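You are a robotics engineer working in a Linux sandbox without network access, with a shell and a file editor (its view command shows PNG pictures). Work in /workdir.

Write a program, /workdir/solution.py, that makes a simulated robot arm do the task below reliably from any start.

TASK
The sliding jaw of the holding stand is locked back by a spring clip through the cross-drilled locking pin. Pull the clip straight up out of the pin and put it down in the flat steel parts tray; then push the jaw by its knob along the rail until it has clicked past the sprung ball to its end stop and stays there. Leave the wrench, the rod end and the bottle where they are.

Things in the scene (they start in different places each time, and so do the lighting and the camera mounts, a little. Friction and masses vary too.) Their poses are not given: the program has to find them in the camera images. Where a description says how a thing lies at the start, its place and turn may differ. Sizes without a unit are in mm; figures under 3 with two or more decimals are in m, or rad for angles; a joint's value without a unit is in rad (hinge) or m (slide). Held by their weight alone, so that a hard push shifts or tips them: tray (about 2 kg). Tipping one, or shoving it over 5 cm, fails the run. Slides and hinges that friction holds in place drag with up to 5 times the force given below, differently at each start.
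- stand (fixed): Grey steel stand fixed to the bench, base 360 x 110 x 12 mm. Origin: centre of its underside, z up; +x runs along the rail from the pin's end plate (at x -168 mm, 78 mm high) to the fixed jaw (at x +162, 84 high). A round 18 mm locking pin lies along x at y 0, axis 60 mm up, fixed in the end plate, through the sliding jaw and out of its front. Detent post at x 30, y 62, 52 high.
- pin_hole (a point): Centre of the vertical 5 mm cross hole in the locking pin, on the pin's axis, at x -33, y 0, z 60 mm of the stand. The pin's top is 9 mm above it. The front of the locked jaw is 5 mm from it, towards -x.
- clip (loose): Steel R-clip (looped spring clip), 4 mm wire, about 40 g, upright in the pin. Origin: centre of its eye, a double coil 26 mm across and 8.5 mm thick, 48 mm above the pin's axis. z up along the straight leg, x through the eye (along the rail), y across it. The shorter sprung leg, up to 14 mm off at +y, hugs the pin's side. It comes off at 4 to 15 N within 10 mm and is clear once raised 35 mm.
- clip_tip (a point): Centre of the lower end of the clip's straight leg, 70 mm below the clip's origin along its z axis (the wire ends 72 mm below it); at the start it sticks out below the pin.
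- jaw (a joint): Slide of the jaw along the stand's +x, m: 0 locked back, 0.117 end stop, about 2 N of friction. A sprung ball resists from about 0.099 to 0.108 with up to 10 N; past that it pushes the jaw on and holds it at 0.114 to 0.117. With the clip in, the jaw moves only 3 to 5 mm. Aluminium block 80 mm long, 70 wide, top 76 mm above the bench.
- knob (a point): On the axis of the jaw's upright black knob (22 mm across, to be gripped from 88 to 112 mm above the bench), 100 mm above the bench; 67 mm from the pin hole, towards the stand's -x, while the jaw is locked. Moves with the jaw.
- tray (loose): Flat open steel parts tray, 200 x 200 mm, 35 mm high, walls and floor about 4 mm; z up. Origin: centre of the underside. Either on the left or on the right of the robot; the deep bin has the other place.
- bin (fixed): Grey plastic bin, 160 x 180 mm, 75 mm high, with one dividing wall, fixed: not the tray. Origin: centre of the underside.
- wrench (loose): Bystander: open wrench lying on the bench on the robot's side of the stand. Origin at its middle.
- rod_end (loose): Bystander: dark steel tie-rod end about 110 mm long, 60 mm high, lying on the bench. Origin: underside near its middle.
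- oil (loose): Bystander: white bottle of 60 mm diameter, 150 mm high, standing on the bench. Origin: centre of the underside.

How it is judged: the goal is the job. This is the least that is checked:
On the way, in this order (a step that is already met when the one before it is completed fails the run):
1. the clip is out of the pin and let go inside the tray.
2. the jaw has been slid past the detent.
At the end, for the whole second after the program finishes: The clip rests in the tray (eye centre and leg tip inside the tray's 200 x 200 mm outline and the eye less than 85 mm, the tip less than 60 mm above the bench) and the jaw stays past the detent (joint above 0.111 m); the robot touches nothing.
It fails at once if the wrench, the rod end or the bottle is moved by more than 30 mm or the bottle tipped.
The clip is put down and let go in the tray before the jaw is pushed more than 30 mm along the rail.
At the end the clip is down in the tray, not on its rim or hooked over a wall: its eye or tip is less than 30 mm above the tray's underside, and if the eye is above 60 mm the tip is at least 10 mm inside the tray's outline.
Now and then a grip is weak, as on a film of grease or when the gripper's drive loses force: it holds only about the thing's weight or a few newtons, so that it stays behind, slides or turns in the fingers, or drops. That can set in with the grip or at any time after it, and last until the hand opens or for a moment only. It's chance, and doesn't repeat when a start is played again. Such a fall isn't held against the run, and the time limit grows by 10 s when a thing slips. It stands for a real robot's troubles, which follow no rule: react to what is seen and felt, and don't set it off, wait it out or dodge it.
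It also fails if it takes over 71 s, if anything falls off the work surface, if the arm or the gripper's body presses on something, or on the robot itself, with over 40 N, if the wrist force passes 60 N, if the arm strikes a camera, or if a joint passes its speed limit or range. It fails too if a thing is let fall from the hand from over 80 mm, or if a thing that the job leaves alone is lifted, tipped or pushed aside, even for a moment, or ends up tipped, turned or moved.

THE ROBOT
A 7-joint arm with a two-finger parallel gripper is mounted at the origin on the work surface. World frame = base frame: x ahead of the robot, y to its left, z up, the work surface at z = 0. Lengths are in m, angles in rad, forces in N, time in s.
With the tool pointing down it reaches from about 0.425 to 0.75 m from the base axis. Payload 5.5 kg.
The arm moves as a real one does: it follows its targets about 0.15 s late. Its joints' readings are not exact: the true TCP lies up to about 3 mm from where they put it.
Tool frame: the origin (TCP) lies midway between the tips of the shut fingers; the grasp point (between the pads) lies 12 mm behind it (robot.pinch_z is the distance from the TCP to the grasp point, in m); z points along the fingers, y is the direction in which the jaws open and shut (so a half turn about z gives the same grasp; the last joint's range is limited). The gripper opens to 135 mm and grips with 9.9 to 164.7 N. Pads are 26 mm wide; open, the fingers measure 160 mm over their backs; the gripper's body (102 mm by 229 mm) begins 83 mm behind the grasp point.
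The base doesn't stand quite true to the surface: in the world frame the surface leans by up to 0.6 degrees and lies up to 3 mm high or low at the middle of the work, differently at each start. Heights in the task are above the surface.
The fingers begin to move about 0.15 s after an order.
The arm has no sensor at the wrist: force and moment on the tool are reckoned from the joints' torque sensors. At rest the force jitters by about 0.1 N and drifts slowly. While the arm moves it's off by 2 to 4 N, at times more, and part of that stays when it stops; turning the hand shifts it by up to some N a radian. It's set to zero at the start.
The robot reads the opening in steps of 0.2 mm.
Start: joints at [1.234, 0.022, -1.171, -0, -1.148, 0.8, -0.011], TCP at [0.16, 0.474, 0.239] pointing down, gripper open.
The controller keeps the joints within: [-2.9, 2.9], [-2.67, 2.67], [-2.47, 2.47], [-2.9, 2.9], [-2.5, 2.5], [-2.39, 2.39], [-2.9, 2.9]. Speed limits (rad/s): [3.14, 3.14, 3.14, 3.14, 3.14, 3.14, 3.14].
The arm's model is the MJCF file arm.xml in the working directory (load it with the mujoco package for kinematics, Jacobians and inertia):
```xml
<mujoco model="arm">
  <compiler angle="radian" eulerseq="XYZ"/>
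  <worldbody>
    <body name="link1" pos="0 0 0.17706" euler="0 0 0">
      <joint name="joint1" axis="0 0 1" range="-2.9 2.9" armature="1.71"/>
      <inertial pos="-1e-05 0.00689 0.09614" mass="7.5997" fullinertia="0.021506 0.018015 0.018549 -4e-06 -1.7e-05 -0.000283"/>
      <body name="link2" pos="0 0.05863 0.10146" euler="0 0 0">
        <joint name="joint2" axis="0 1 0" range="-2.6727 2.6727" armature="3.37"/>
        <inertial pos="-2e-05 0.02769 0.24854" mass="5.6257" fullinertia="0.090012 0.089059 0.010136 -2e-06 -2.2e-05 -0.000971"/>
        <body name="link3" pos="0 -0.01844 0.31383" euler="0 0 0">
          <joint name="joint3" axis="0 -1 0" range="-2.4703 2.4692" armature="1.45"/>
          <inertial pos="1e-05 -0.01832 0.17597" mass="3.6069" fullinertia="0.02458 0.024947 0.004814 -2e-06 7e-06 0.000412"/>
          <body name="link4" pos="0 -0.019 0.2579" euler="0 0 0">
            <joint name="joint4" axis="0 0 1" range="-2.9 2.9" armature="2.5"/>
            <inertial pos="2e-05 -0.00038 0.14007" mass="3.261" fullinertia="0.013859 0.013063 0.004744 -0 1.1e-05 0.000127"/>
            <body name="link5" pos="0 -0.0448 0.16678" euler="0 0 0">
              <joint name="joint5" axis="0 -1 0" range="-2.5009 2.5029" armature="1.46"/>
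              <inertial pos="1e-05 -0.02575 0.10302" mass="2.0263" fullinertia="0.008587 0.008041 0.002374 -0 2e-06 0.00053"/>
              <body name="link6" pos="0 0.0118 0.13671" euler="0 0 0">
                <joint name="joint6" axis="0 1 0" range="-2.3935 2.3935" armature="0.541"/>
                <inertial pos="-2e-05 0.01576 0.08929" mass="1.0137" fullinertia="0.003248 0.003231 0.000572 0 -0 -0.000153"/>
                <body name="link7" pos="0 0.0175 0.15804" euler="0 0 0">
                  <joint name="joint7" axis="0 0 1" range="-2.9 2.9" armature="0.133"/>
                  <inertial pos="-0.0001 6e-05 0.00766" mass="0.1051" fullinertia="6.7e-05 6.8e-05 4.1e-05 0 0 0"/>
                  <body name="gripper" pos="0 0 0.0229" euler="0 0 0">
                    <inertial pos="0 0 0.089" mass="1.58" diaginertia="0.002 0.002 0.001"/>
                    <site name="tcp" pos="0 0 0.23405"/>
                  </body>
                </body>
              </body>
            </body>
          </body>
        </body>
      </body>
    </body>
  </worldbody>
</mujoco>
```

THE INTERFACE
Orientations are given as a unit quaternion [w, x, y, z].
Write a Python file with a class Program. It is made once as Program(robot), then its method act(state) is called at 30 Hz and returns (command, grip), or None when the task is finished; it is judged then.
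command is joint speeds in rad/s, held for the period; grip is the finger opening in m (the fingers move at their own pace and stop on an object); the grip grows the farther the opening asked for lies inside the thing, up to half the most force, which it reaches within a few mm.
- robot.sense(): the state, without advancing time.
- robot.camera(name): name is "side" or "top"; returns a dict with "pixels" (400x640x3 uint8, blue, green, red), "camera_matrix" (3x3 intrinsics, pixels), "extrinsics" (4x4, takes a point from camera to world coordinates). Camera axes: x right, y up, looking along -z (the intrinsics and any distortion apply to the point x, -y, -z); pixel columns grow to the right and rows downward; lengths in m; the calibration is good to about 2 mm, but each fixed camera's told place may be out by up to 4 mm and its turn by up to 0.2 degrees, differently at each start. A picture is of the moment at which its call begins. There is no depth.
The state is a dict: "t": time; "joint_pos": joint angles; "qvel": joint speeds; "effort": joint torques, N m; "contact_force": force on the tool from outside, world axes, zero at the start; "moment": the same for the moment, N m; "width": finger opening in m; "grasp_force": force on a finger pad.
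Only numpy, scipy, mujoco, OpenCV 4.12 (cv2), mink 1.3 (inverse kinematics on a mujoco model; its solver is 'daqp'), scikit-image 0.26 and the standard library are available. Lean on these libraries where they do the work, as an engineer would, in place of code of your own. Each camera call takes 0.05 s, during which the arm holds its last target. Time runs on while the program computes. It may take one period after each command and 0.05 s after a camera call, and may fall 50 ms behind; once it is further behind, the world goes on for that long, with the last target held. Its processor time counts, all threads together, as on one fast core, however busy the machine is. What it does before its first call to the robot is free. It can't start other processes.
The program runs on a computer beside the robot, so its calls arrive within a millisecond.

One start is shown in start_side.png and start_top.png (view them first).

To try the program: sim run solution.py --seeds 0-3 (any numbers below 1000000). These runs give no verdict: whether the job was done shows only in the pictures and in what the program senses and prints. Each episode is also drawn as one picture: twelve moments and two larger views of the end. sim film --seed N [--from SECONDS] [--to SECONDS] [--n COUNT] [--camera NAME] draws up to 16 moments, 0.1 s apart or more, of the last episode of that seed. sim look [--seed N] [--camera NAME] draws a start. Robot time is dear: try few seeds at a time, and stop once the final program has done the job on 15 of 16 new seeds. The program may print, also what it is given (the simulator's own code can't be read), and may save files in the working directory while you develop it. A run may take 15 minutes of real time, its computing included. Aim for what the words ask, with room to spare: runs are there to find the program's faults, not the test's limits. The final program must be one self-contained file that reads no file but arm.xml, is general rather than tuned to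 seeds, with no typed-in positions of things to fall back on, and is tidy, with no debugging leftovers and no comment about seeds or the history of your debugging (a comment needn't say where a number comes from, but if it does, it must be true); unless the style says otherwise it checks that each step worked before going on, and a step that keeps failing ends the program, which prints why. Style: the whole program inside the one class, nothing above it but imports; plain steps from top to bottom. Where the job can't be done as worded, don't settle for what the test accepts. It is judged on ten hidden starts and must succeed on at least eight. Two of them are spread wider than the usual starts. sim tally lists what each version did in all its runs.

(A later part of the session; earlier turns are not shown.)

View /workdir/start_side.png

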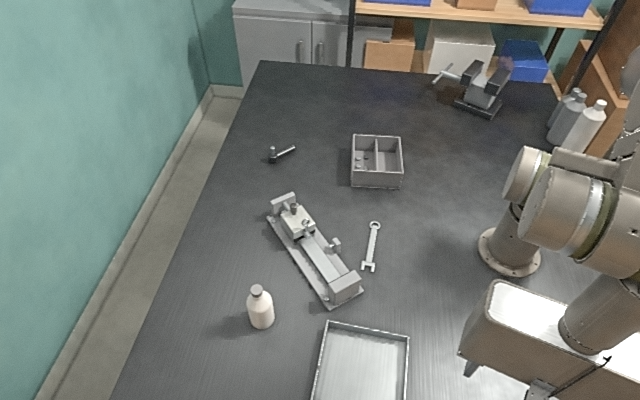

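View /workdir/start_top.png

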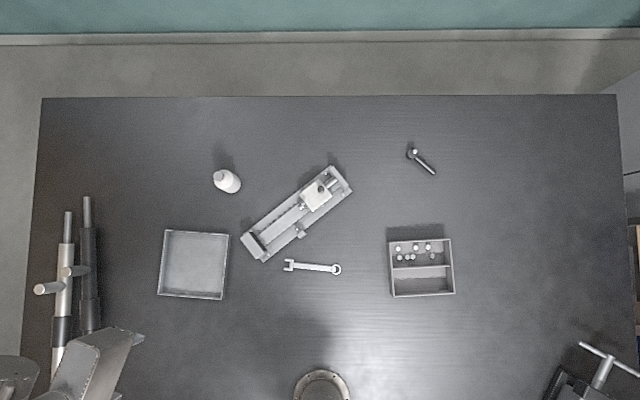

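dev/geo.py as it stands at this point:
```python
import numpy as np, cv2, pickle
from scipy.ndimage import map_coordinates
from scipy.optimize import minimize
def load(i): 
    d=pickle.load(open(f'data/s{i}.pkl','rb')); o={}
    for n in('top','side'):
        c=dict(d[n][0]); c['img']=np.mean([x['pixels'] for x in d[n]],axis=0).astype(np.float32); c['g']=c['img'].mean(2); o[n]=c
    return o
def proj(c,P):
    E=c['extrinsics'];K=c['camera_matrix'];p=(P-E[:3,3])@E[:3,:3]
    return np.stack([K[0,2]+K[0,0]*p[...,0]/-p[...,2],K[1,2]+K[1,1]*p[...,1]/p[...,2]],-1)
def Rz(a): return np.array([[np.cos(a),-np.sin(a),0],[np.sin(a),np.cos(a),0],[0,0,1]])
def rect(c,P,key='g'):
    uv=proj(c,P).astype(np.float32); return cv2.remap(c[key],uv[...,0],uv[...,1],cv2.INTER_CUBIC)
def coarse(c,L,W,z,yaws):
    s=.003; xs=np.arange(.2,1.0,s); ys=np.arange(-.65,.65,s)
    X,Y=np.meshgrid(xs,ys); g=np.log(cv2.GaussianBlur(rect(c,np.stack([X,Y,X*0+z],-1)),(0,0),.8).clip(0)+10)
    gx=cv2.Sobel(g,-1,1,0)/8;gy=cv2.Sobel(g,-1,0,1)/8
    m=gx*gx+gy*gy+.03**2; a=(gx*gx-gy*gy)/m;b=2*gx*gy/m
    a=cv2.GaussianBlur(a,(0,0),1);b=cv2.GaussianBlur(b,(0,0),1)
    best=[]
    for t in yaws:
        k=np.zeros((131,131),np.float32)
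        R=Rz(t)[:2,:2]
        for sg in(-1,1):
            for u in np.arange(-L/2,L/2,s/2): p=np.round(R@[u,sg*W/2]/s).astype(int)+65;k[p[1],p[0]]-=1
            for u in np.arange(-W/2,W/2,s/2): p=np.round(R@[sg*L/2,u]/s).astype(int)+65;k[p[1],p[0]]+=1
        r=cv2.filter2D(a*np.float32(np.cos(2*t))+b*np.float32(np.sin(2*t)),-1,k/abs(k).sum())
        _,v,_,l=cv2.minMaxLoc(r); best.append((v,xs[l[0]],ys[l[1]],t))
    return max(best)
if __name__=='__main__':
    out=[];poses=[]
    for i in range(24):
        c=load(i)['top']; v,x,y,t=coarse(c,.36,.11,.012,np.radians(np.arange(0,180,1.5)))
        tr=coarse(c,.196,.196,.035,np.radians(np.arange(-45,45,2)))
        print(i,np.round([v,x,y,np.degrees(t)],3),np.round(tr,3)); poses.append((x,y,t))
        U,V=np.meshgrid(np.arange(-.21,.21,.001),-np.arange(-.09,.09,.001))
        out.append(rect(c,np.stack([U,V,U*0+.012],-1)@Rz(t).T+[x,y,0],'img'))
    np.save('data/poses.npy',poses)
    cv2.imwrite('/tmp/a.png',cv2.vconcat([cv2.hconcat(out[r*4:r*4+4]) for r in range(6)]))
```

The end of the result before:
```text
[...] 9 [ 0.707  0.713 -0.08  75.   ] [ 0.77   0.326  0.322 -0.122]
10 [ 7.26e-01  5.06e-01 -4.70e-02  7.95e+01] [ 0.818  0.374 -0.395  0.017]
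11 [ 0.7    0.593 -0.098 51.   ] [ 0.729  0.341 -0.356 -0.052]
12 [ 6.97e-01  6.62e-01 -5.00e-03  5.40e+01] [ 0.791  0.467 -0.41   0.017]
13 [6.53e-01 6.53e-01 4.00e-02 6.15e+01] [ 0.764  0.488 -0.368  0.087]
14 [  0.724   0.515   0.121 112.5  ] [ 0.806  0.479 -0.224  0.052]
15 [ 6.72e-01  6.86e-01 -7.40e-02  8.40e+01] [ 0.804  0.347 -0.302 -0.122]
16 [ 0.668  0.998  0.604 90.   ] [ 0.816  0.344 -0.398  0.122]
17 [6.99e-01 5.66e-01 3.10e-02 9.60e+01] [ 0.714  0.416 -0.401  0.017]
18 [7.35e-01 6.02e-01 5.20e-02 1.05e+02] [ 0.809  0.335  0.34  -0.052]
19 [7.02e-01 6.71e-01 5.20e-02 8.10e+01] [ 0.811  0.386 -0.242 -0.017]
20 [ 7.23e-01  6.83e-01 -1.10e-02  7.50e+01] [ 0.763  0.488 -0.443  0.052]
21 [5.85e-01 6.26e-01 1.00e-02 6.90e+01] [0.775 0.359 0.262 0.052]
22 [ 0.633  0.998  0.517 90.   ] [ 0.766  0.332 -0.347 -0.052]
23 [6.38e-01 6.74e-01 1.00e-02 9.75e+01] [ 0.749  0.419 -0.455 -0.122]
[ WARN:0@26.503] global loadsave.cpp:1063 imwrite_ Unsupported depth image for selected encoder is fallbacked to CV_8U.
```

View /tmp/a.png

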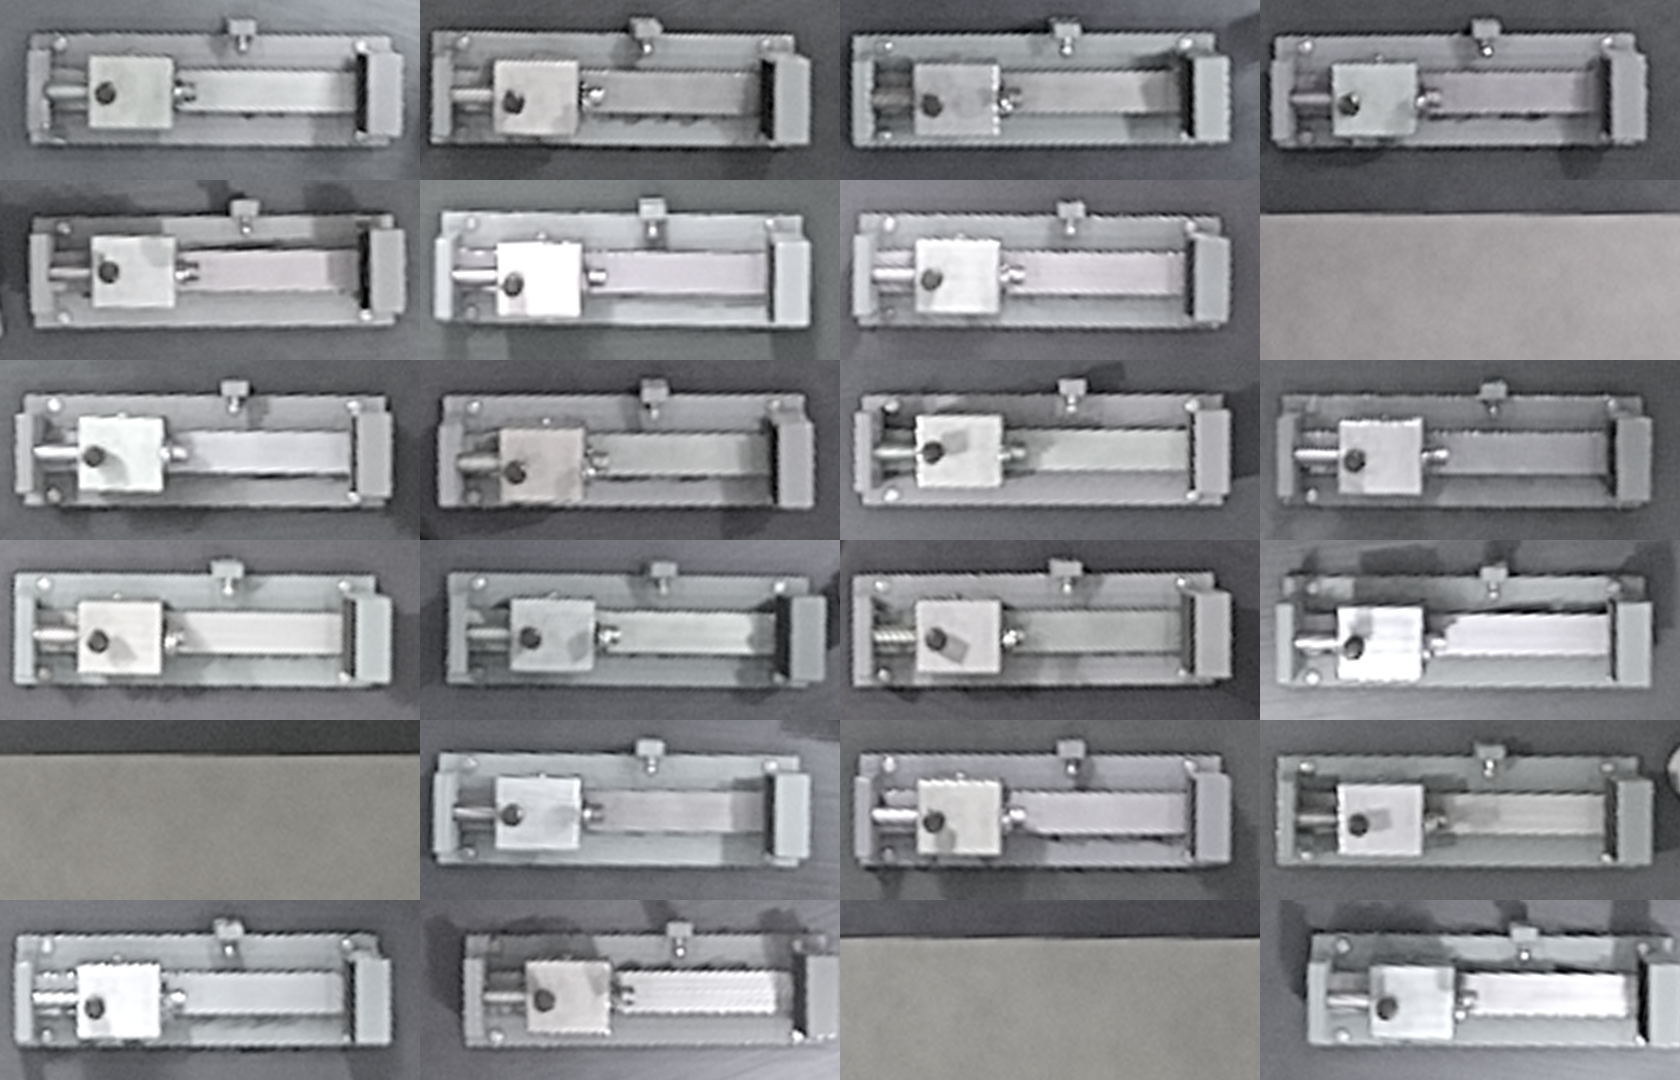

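```bash
cd /workdir; cat > dev/model.py <<'E'
import sys; sys.path.insert(0,'dev')
from geo import *
import itertools
B=np.array([[-180,180,-55,55,0,12],[-176,-160,-40,40,12,78],[147,177,-40,40,12,84],[142,147,-36,36,40,82],[-150,147,-20,20,12,28],[-118,-38,-35,35,36,76],[18,42,54,70,0,52],[-109,-91,-9,9,76,114]],float)
def pieces(B):
    out=[];idx=[]
    for bi,b in enumerate(B.reshape(-1,3,2)/1000):
        for ax in range(3):
            o=[a for a in range(3) if a!=ax]; n=max(1,round((b[ax,1]-b[ax,0])/.025))
            for i,j in itertools.product((0,1),repeat=2):
                p=np.zeros((n*6,3));p[:,o[0]]=b[o[0],i];p[:,o[1]]=b[o[1],j];p[:,ax]=b[ax,0]+(np.arange(n*6)+.5)/(n*6)*(b[ax,1]-b[ax,0])
                out.append(p.reshape(n,6,3)); idx+=[(bi,ax,i,j)]*n
    return np.concatenate(out),np.array(idx)
def visible(P,B,eye):
    b=B.reshape(-1,3,2)/1000; p=P[:,:,None,:]; d=eye-p
    t0=(b[:,:,0]+3e-4-p)/d;t1=(b[:,:,1]-3e-4-p)/d
    n=np.minimum(t0,t1).max(-1);f=np.maximum(t0,t1).min(-1)
    return (~((n<f)&(f>0)).any(-1)).mean(1)>.8
def grads(c,s):
    g=np.log(cv2.GaussianBlur(c['g'],(0,0),s)+10); return cv2.Sobel(g,-1,1,0,ksize=1)/2,cv2.Sobel(g,-1,0,1,ksize=1)/2
def resp(c,G,W,off=0):
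    uv=proj(c,W);t=uv[:,-1]-uv[:,0];L=np.linalg.norm(t,axis=1);n=np.stack([-t[:,1],t[:,0]],1)/L[:,None]
    uv=uv+off*n[:,None]
    g=[map_coordinates(a,[uv[...,1],uv[...,0]],order=1).mean(1) for a in G]
    return abs(g[0]*n[:,0]+g[1]*n[:,1]),L
def fit(c,B,p0,sig=(1.5,.7)):
    P,_=pieces(B[:-1]);p=np.array(p0)
    P=P[visible(P,B,(c['extrinsics'][:3,3]-[p[0],p[1],0])@Rz(p[2]))]
    for s in sig:
        G=grads(c,s)
        def f(p):
            r,L=resp(c,G,P@Rz(p[2]).T+[p[0],p[1],0]);return -(L*r/(r+.1)).sum()/L.sum()
        r=minimize(f,p,method='Nelder-Mead',options=dict(initial_simplex=p+np.vstack([np.zeros(3),np.diag([.003,.003,.02])*s]),xatol=2e-4,fatol=1e-4));p=r.x
    return -r.fun,p
def draw(c,B,p,S=7):
    P,_=pieces(B);P=P[visible(P,B,(c['extrinsics'][:3,3]-[p[0],p[1],0])@Rz(p[2]))]
    uv=proj(c,P@Rz(p[2]).T+[p[0],p[1],0]);o=np.round(proj(c,np.array([p[0],p[1],.03]))).astype(int)-70
    im=c['img'][o[1]:o[1]+140,o[0]:o[0]+140];im=(im*230/np.percentile(im,99.5)).clip(0,255).astype(np.uint8);im=cv2.resize(im,None,fx=S,fy=S,interpolation=cv2.INTER_CUBIC)
    for q in ((uv-o+.5)*S-.5).reshape(-1,2): cv2.circle(im,tuple(np.round(q).astype(int)),1,(0,0,255),-1)
    return im
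if __name__=='__main__':
    poses=np.load('data/poses.npy');res={}
    for i in range(24):
        if i in(7,16,22):continue
        d=load(i);p=poses[i]
        t=max((fit(d['top'],B,p+[dx*np.cos(p[2]),dx*np.sin(p[2]),0]) for dx in(-.01,0,.01,.025,.04)),key=lambda a:a[0])
        s=max((fit(d['side'],B,t[1]+[dx*np.cos(p[2]),dx*np.sin(p[2]),0]) for dx in(-.006,0,.006)),key=lambda a:a[0])
        print(i,round(t[0],3),round(s[0],3),np.round((s[1]-t[1])*[1000,1000,57.3],1));res[i]=(t[1],s[1])
    pickle.dump(res,open('data/fit.pkl','wb'))
    cv2.imwrite('/tmp/a.png',cv2.vconcat([cv2.hconcat([draw(load(i)[n],B,res[i][k]) for k,n in enumerate(('top','side'))]) for i in(1,14)]))
E
python dev/model.py
```

View /tmp/a.png

```text
0 0.623 0.586 [ 0.8 -3.1  0.1]
1 0.67 0.546 [-5.9  2.   0.1]
2 0.669 0.573 [1.  6.6 0.1]
3 0.65 0.564 [1.8 3.2 0.2]
4 0.651 0.54 [-0.6  8.2 -0.4]
5 0.6 0.528 [2.1 5.5 0.4]
6 0.633 0.601 [ 1.7  3.2 -0.2]
8 0.639 0.558 [-2.7 -1.6 -0.1]
9 0.628 0.519 [-5.2 12.2  0.7]
10 0.659 0.556 [ 2.5 -0.2  0.4]
11 0.661 0.498 [-0.4  6.6  0.3]
12 0.624 0.521 [8.1 2.  0.1]
13 0.649 0.553 [-4.9  0.5 -0.3]
14 0.651 0.569 [ 4.4 -3.5  0.2]
15 0.621 0.553 [ 3.6 -1.1 -0.4]
17 0.602 0.507 [ 4.5 -5.8  0.2]
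18 0.644 0.553 [ 3.9  1.  -0.2]
19 0.634 0.553 [ 1.4 -2.6 -0.1]
20 0.642 0.562 [-2.   4.  -0.3]
21 0.603 0.555 [-6.4  1.1  0.2]
23 0.627 0.522 [-2.5  7.  -0. ]
```

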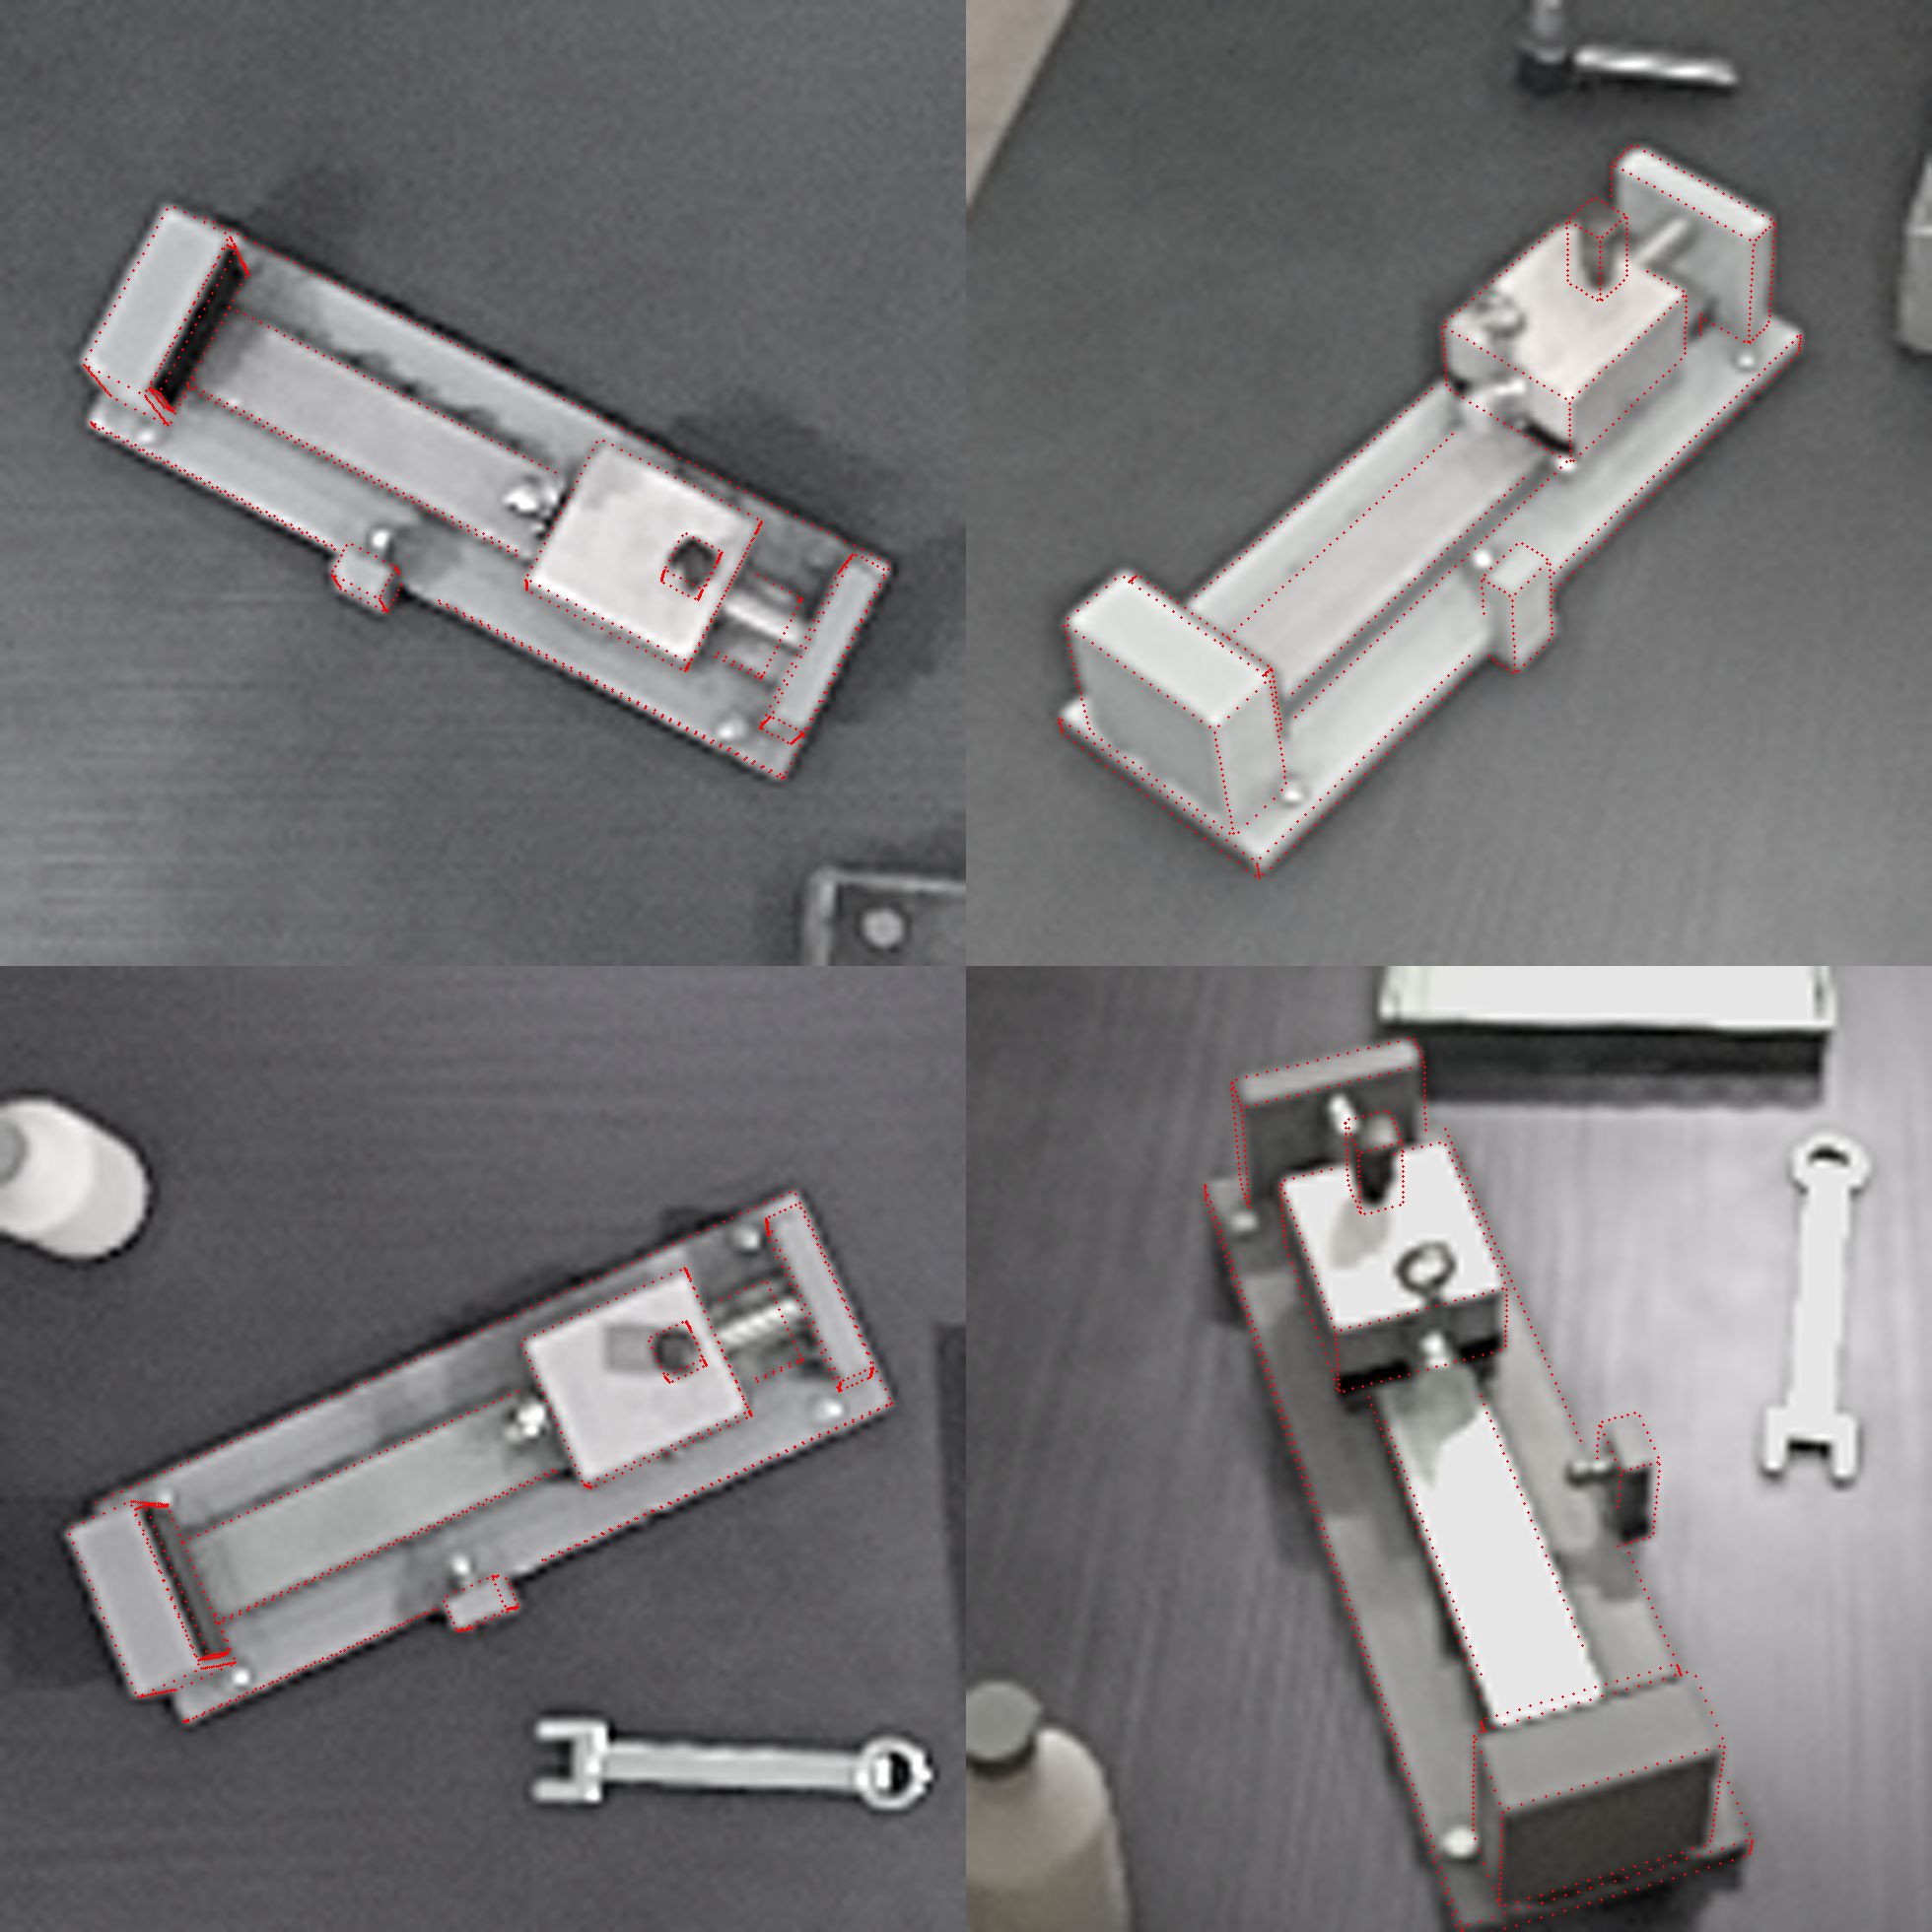

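```bash
cd /workdir; cat > solution.py <<'E'
import itertools

import cv2
import mink
import mujoco
import numpy as np
from scipy.ndimage import map_coordinates
from scipy.optimize import minimize
from scipy.spatial.transform import Rotation


class Program:
    DT = 1 / 30
    UP = np.array([0.0, 0.0, 1.0])

    # Shapes as boxes in the thing's own frame: x, y and z limits.
    STAND = 1e-3 * np.array([
        [-180, 180, -55, 55, 0, 12],      # base
        [-176, -160, -40, 40, 12, 78],    # end plate
        [147, 177, -40, 40, 12, 84],      # fixed jaw
        [142, 147, -36, 36, 40, 82],      # its pad
        [-150, 147, -20, 20, 12, 28],     # rail
        [18, 42, 54, 70, 0, 52],          # detent post
        [-118, -38, -35, 35, 36, 76],     # sliding jaw, locked back
    ]).reshape(-1, 3, 2)
    TRAY = 1e-3 * np.array([
        [-100, 100, -100, -96, 0, 35],
        [-100, 100, 96, 100, 0, 35],
        [-100, -96, -100, 100, 0, 35],
        [96, 100, -100, 100, 0, 35],
    ]).reshape(-1, 3, 2)
    EYE = np.array([-0.033, 0.0, 0.108])
    KNOB = np.array([-0.100, 0.0, 0.100])

    class Failed(Exception):
        pass

    def __init__(self, robot):
        self.robot = robot
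        model = mujoco.MjModel.from_xml_path("arm.xml")
        self.target = mink.Configuration(model)
        self.actual = mink.Configuration(model)
        self.reach = mink.FrameTask("tcp", "site", position_cost=1.0, orientation_cost=0.5)
        self.posture = mink.PostureTask(model, cost=[0, 0, 0, 0.02, 0, 0, 0])
        self.posture.set_target(np.zeros(7))
        self.limits = [mink.ConfigurationLimit(model),
                       mink.VelocityLimit(model, {f"joint{i}": 2.0 for i in range(1, 8)})]
        self.state = robot.sense()
        self.target.update(self.state["joint_pos"])
        pose = self.target.get_transform_frame_to_world("tcp", "site")
        self.goal = pose.translation()
        opening = pose.rotation().as_matrix()[:, 1]
        self.heading = np.arctan2(opening[1], opening[0])
        self.grip = self.state["width"]
        self.steps = self.job()

    def act(self, state):
        self.state = state
        try:
            return next(self.steps, None)
        except self.Failed as reason:
            print(f"Stopped at {state['t']:.1f} s: {reason}")
            return None

    def job(self):
        yield from self.wait(0.1)

    # ---------------------------------------------------------------- motion

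    def tcp(self):
        self.actual.update(self.state["joint_pos"])
        return self.actual.get_transform_frame_to_world("tcp", "site").translation()

    def tick(self):
        """One control period towards self.goal, fingers down, opening along self.heading."""
        turn = Rotation.from_euler("yz", [np.pi, self.heading - np.pi / 2]).as_matrix()
        self.reach.set_target(mink.SE3.from_rotation_and_translation(mink.SO3.from_matrix(turn), self.goal))
        speed = mink.solve_ik(self.target, [self.reach, self.posture], self.DT, "daqp",
                              damping=1e-5, limits=self.limits)
        self.target.integrate_inplace(speed, self.DT)
        yield speed, self.grip

    def wait(self, seconds):
        for _ in range(round(seconds / self.DT)):
            yield from self.tick()

    def move(self, point, heading=None, speed=0.3, until=None):
        start, start_heading = self.goal.copy(), self.heading
        turn = 0.0 if heading is None else heading - start_heading
        length = np.linalg.norm(point - start)
        seconds = max(length / speed, 1.5 * np.sqrt(length), abs(turn) / 0.9, 0.2)
        for u in np.linspace(0, 1, round(seconds / self.DT) + 1)[1:]:
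            s = u ** 3 * (10 - 15 * u + 6 * u * u)
            self.goal, self.heading = start + s * (point - start), start_heading + s * turn
            yield from self.tick()
            if until and until():
                return True
        return False

    @staticmethod
    def heading_at(point, direction):
        """Of the two hand turns that open along `direction`, the one easier on the last joint."""
        neutral = np.arctan2(point[1], point[0]) + np.pi / 2
        return neutral + (direction - neutral + np.pi / 2) % np.pi - np.pi / 2

    # ---------------------------------------------------------------- vision

    def picture(self, name, frames=3):
        shots = [self.robot.camera(name) for _ in range(frames)]
        grey = np.mean([shot["pixels"] for shot in shots], axis=(0, 3), dtype=np.float32)
        return {"grey": grey, "K": shots[0]["camera_matrix"], "pose": shots[0]["extrinsics"]}

    @staticmethod
    def project(view, points):
        p = (points - view["pose"][:3, 3]) @ view["pose"][:3, :3] * [1, -1, -1]
        return (p / p[..., 2:]) @ view["K"][:2].T

    @staticmethod
    def spin(yaw):
        c, s = np.cos(yaw), np.sin(yaw)
        return np.array([[c, -s, 0], [s, c, 0], [0, 0, 1]])

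    def placed(self, points, pose):
        return points @ self.spin(pose[2]).T + [pose[0], pose[1], 0]

    @staticmethod
    def edges(boxes):
        """The boxes' edges, cut into pieces of about 25 mm with five points on each."""
        pieces = []
        for box, axis, i, j in itertools.product(boxes, range(3), (0, 1), (0, 1)):
            a, b = (axis + 1) % 3, (axis + 2) % 3
            count = 5 * max(1, round(np.ptp(box[axis]) / 0.025))
            points = np.empty((count, 3))
            points[:, a], points[:, b] = box[a, i], box[b, j]
            points[:, axis] = box[axis, 0] + np.ptp(box[axis]) * (np.arange(count) + 0.5) / count
            pieces.append(points.reshape(-1, 5, 3))
        return np.concatenate(pieces)

    def seen_edges(self, boxes, camera):
        """The edge pieces that no box hides from a camera, placed in the boxes' frame."""
        pieces = self.edges(boxes)
        points = pieces[:, 2, None, :, None]
        hits = (boxes + [3e-4, -3e-4] - points) / (camera[:, None] - points + 1e-9)
        enter, leave = hits.min(-1).max(-1), hits.max(-1).min(-1)
        return pieces[~((enter < leave) & (leave > 0)).any(-1)]

    @staticmethod
    def gradients(grey, blur):
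        log = np.log(cv2.GaussianBlur(grey, (0, 0), blur) + 10)
        return cv2.Sobel(log, -1, 1, 0, ksize=1) / 2, cv2.Sobel(log, -1, 0, 1, ksize=1) / 2

    def edge_score(self, view, gradients, pieces):
        """0 to 1: how much contrast the picture has across these edge pieces."""
        uv = self.project(view, pieces)
        along = uv[:, -1] - uv[:, 0]
        length = np.linalg.norm(along, axis=1) + 1e-9
        gx, gy = (map_coordinates(g, [uv[..., 1], uv[..., 0]], order=1).mean(1) for g in gradients)
        contrast = abs(gy * along[:, 0] - gx * along[:, 1]) / length
        return np.average(contrast / (contrast + 0.1), weights=length)

    def refine(self, view, boxes, pose):
        """Slide and turn the shape from `pose` (x, y, yaw) onto the picture's edges."""
        pieces = self.seen_edges(boxes, (view["pose"][:3, 3] - [pose[0], pose[1], 0]) @ self.spin(pose[2]))
        for blur in (1.5, 0.7):
            gradients = self.gradients(view["grey"], blur)
            simplex = pose + blur * np.vstack([np.zeros(3), np.diag([0.003, 0.003, 0.02])])
            fit = minimize(lambda p: -self.edge_score(view, gradients, self.placed(pieces, p)), pose,
                           method="Nelder-Mead", options={"initial_simplex": simplex, "xatol": 4e-4, "fatol": 1e-3})
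            pose = fit.x
        return -fit.fun, pose

    def search(self, view, boxes, yaws):
        """Best pose of the shape anywhere in front of the robot, as (score, pose)."""
        cell, corner = 0.004, np.array([0.0, -0.8])
        x, y = np.meshgrid(corner[0] + cell * np.arange(265), corner[1] + cell * np.arange(400))
        uv = self.project(view, np.dstack([x, y, np.full_like(x, 0.035)])).astype(np.float32)
        plan = cv2.remap(view["grey"], uv, None, cv2.INTER_LINEAR, borderMode=cv2.BORDER_REPLICATE)
        gx, gy = self.gradients(plan, 0.7)
        # Edge directions as doubled angles, so that dark-to-light and light-to-dark count alike.
        field = np.dstack([gx * gx - gy * gy, 2 * gx * gy]) / (gx * gx + gy * gy + 0.04 ** 2)[..., None]
        field = cv2.GaussianBlur(field, (0, 0), 1.0)
        outline = self.seen_edges(boxes, 1.2 * self.UP)
        outline = outline[np.ptp(outline[:, :, 2], axis=1) == 0]
        half = int(np.linalg.norm(outline[..., :2], axis=-1).max() / cell) + 2
        found = []
        for yaw in yaws:
            points = outline @ self.spin(yaw).T
            along = points[:, -1] - points[:, 0]
            angle = 2 * np.arctan2(along[:, 0], -along[:, 1])
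            cells = np.round(points[..., :2] / cell).astype(int) + half
            template = np.zeros((2 * half + 1, 2 * half + 1, 2), np.float32)
            template[cells[..., 1], cells[..., 0]] = np.column_stack([np.cos(angle), np.sin(angle)])[:, None]
            _, match, _, at = cv2.minMaxLoc(cv2.matchTemplate(field, template, cv2.TM_CCORR))
            found.append((match / template.any(-1).sum(), np.append(corner + cell * (np.array(at) + half), yaw)))
        found.sort(key=lambda f: -f[0])
        return self.best(self.refine(view, boxes, pose) for _, pose in found[:6])

    @staticmethod
    def best(fits):
        return max(fits, key=lambda fit: fit[0])

    def locate_stand(self, top, side):
        """The stand's origin and yaw from both cameras."""
        score, from_top = self.search(top, self.STAND, np.radians(np.arange(0, 360, 4)))
        if score < 0.45:
            raise self.Failed("the stand is not to be seen")
        shifts = [(0, 0, 0), (0.007, 0, 0), (-0.007, 0, 0), (0, 0.007, 0), (0, -0.007, 0)]
        _, from_side = self.best(self.refine(side, self.STAND, from_top + shift) for shift in shifts)
        # Least squares: near both lines of sight, and near the nominal bench height.
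        rows, values = [2 * self.UP], [0.0]
        for view, pose in ((top, from_top), (side, from_side)):
            point = np.append(pose[:2], 0)
            ray = point - view["pose"][:3, 3]
            across = np.eye(3) - np.outer(ray, ray) / (ray @ ray)
            rows.extend(across)
            values.extend(across @ point)
        return np.linalg.lstsq(rows, values)[0], (from_top[2] + from_side[2]) / 2
E
cat > dev/off.py <<'E'
import sys,time,pickle; sys.path[:0]=['.','dev']
import numpy as np,cv2; cv2.setNumThreads(1)
from solution import Program
class R:
    pinch_z=.0115
    def __init__(s,i): s.d=pickle.load(open(f'data/s{i}.pkl','rb'));s.k=0
    def sense(s): return s.d['state']
    def camera(s,n): s.k+=1; return s.d[n][s.k%2]
if __name__=='__main__':
  for i in range(24):
    p=Program(R(i));top=p.picture('top');side=p.picture('side');t=time.process_time()
    a=p.search(top,p.STAND,np.radians(np.arange(0,360,4)));t1=time.process_time()
    b=p.search(top,p.TRAY,np.radians(np.arange(0,90,4)));t2=time.process_time()
    o,y=p.locate_stand(top,side)
    print(i,round(a[0],2),a[1].round(3),o.round(4),round(y,3),'|',round(b[0],2),b[1].round(3),round(t1-t,2),round(t2-t1,2))
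E
OMP_NUM_THREADS=1 python dev/off.py
```

```text
0 0.62 [0.488 0.045 1.879] [4.889e-01 4.410e-02 2.000e-04] 1.88 | 0.5 [ 0.41  -0.351  0.018] 0.51 0.2
1 0.68 [ 0.671 -0.009  1.09 ] [ 6.683e-01 -8.900e-03 -2.000e-04] 1.088 | 0.68 [0.428 0.424 1.425] 0.49 0.2
2 0.67 [0.666 0.021 1.263] [ 6.665e-01  2.360e-02 -5.000e-04] 1.263 | 0.57 [0.408 0.371 1.473] 0.51 0.2
3 0.65 [ 0.614 -0.05   1.156] [ 6.153e-01 -4.850e-02 -2.000e-04] 1.159 | 0.61 [0.479 0.313 1.48 ] 0.51 0.2
4 0.66 [0.489 0.01  1.526] [ 0.4886  0.0128 -0.0006] 1.522 | 0.58 [0.457 0.393 0.007] 0.49 0.19
5 0.6 [ 0.662 -0.055  1.531] [ 6.63e-01 -5.34e-02 -4.00e-04] 1.534 | 0.53 [ 0.422 -0.303 -0.017] 0.54 0.21
6 0.63 [ 0.592 -0.003  1.877] [ 5.925e-01 -1.800e-03 -2.000e-04] 1.875 | 0.54 [0.324 0.35  0.105] 0.52 0.2
7 0.66 [ 0.658 -0.046  1.164] [ 6.599e-01 -4.500e-02 -2.000e-04] 1.161 | 0.54 [ 0.324 -0.339  1.505] 0.52 0.2
8 0.63 [ 0.542 -0.065  1.489] [ 5.41e-01 -6.58e-02  1.00e-04] 1.488 | 0.62 [0.381 0.285 1.492] 0.53 0.22
9 0.63 [ 0.713 -0.087  1.306] [ 0.7107 -0.0827 -0.0008] 1.312 | 0.62 [0.321 0.325 1.437] 0.53 0.21
10 0.65 [ 0.504 -0.054  1.387] [ 0.5052 -0.0537  0.    ] 1.39 | 0.58 [ 0.373 -0.395  0.007] 0.51 0.21
11 0.65 [ 0.589 -0.105  0.886] [ 5.886e-01 -1.031e-01 -4.000e-04] 0.889 | 0.55 [ 0.342 -0.362  1.52 ] 0.57 0.21
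12 0.63 [ 0.653 -0.018  0.93 ] [ 6.567e-01 -1.650e-02 -1.000e-04] 0.932 | 0.5 [ 0.47  -0.416  1.571] 0.54 0.2
13 0.65 [0.652 0.037 1.063] [ 6.50e-01  3.74e-02 -1.00e-04] 1.061 | 0.55 [ 0.488 -0.374  0.095] 0.53 0.21
14 0.65 [0.522 0.104 1.972] [5.239e-01 1.036e-01 2.000e-04] 1.974 | 0.6 [ 0.48  -0.226  1.629] 0.53 0.21
15 0.62 [ 0.688 -0.081  1.468] [ 6.894e-01 -8.160e-02  1.000e-04] 1.465 | 0.59 [ 0.345 -0.305  1.439] 0.51 0.21
16 0.63 [ 0.558 -0.01   0.932] [ 5.567e-01 -8.700e-03 -2.000e-04] 0.934 | 0.53 [ 0.349 -0.401  0.106] 0.53 0.23
17 0.6 [0.567 0.019 1.668] [5.692e-01 1.680e-02 4.000e-04] 1.67 | 0.57 [ 0.418 -0.409  0.023] 0.54 0.21
18 0.64 [0.605 0.042 1.828] [ 6.069e-01  4.270e-02 -2.000e-04] 1.826 | 0.62 [0.332 0.341 1.504] 0.53 0.2
19 0.63 [0.671 0.038 1.412] [6.717e-01 3.720e-02 2.000e-04] 1.41 | 0.61 [ 0.388 -0.242 -0.014] 0.53 0.21
20 0.64 [ 0.681 -0.024  1.314] [ 6.8e-01 -2.3e-02 -3.0e-04] 1.311 | 0.48 [ 0.49  -0.448  0.064] 0.52 0.21
21 0.6 [0.632 0.025 1.21 ] [6.282e-01 2.370e-02 1.000e-04] 1.211 | 0.54 [0.363 0.265 1.624] 0.52 0.22
22 0.64 [0.707 0.006 1.082] [ 7.066e-01  6.900e-03 -1.000e-04] 1.089 | 0.55 [ 0.334 -0.352 -0.056] 0.54 0.23
23 0.63 [0.673 0.031 1.699] [ 6.718e-01  3.390e-02 -5.000e-04] 1.699 | 0.51 [ 0.418 -0.46   1.432] 0.52 0.2
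```

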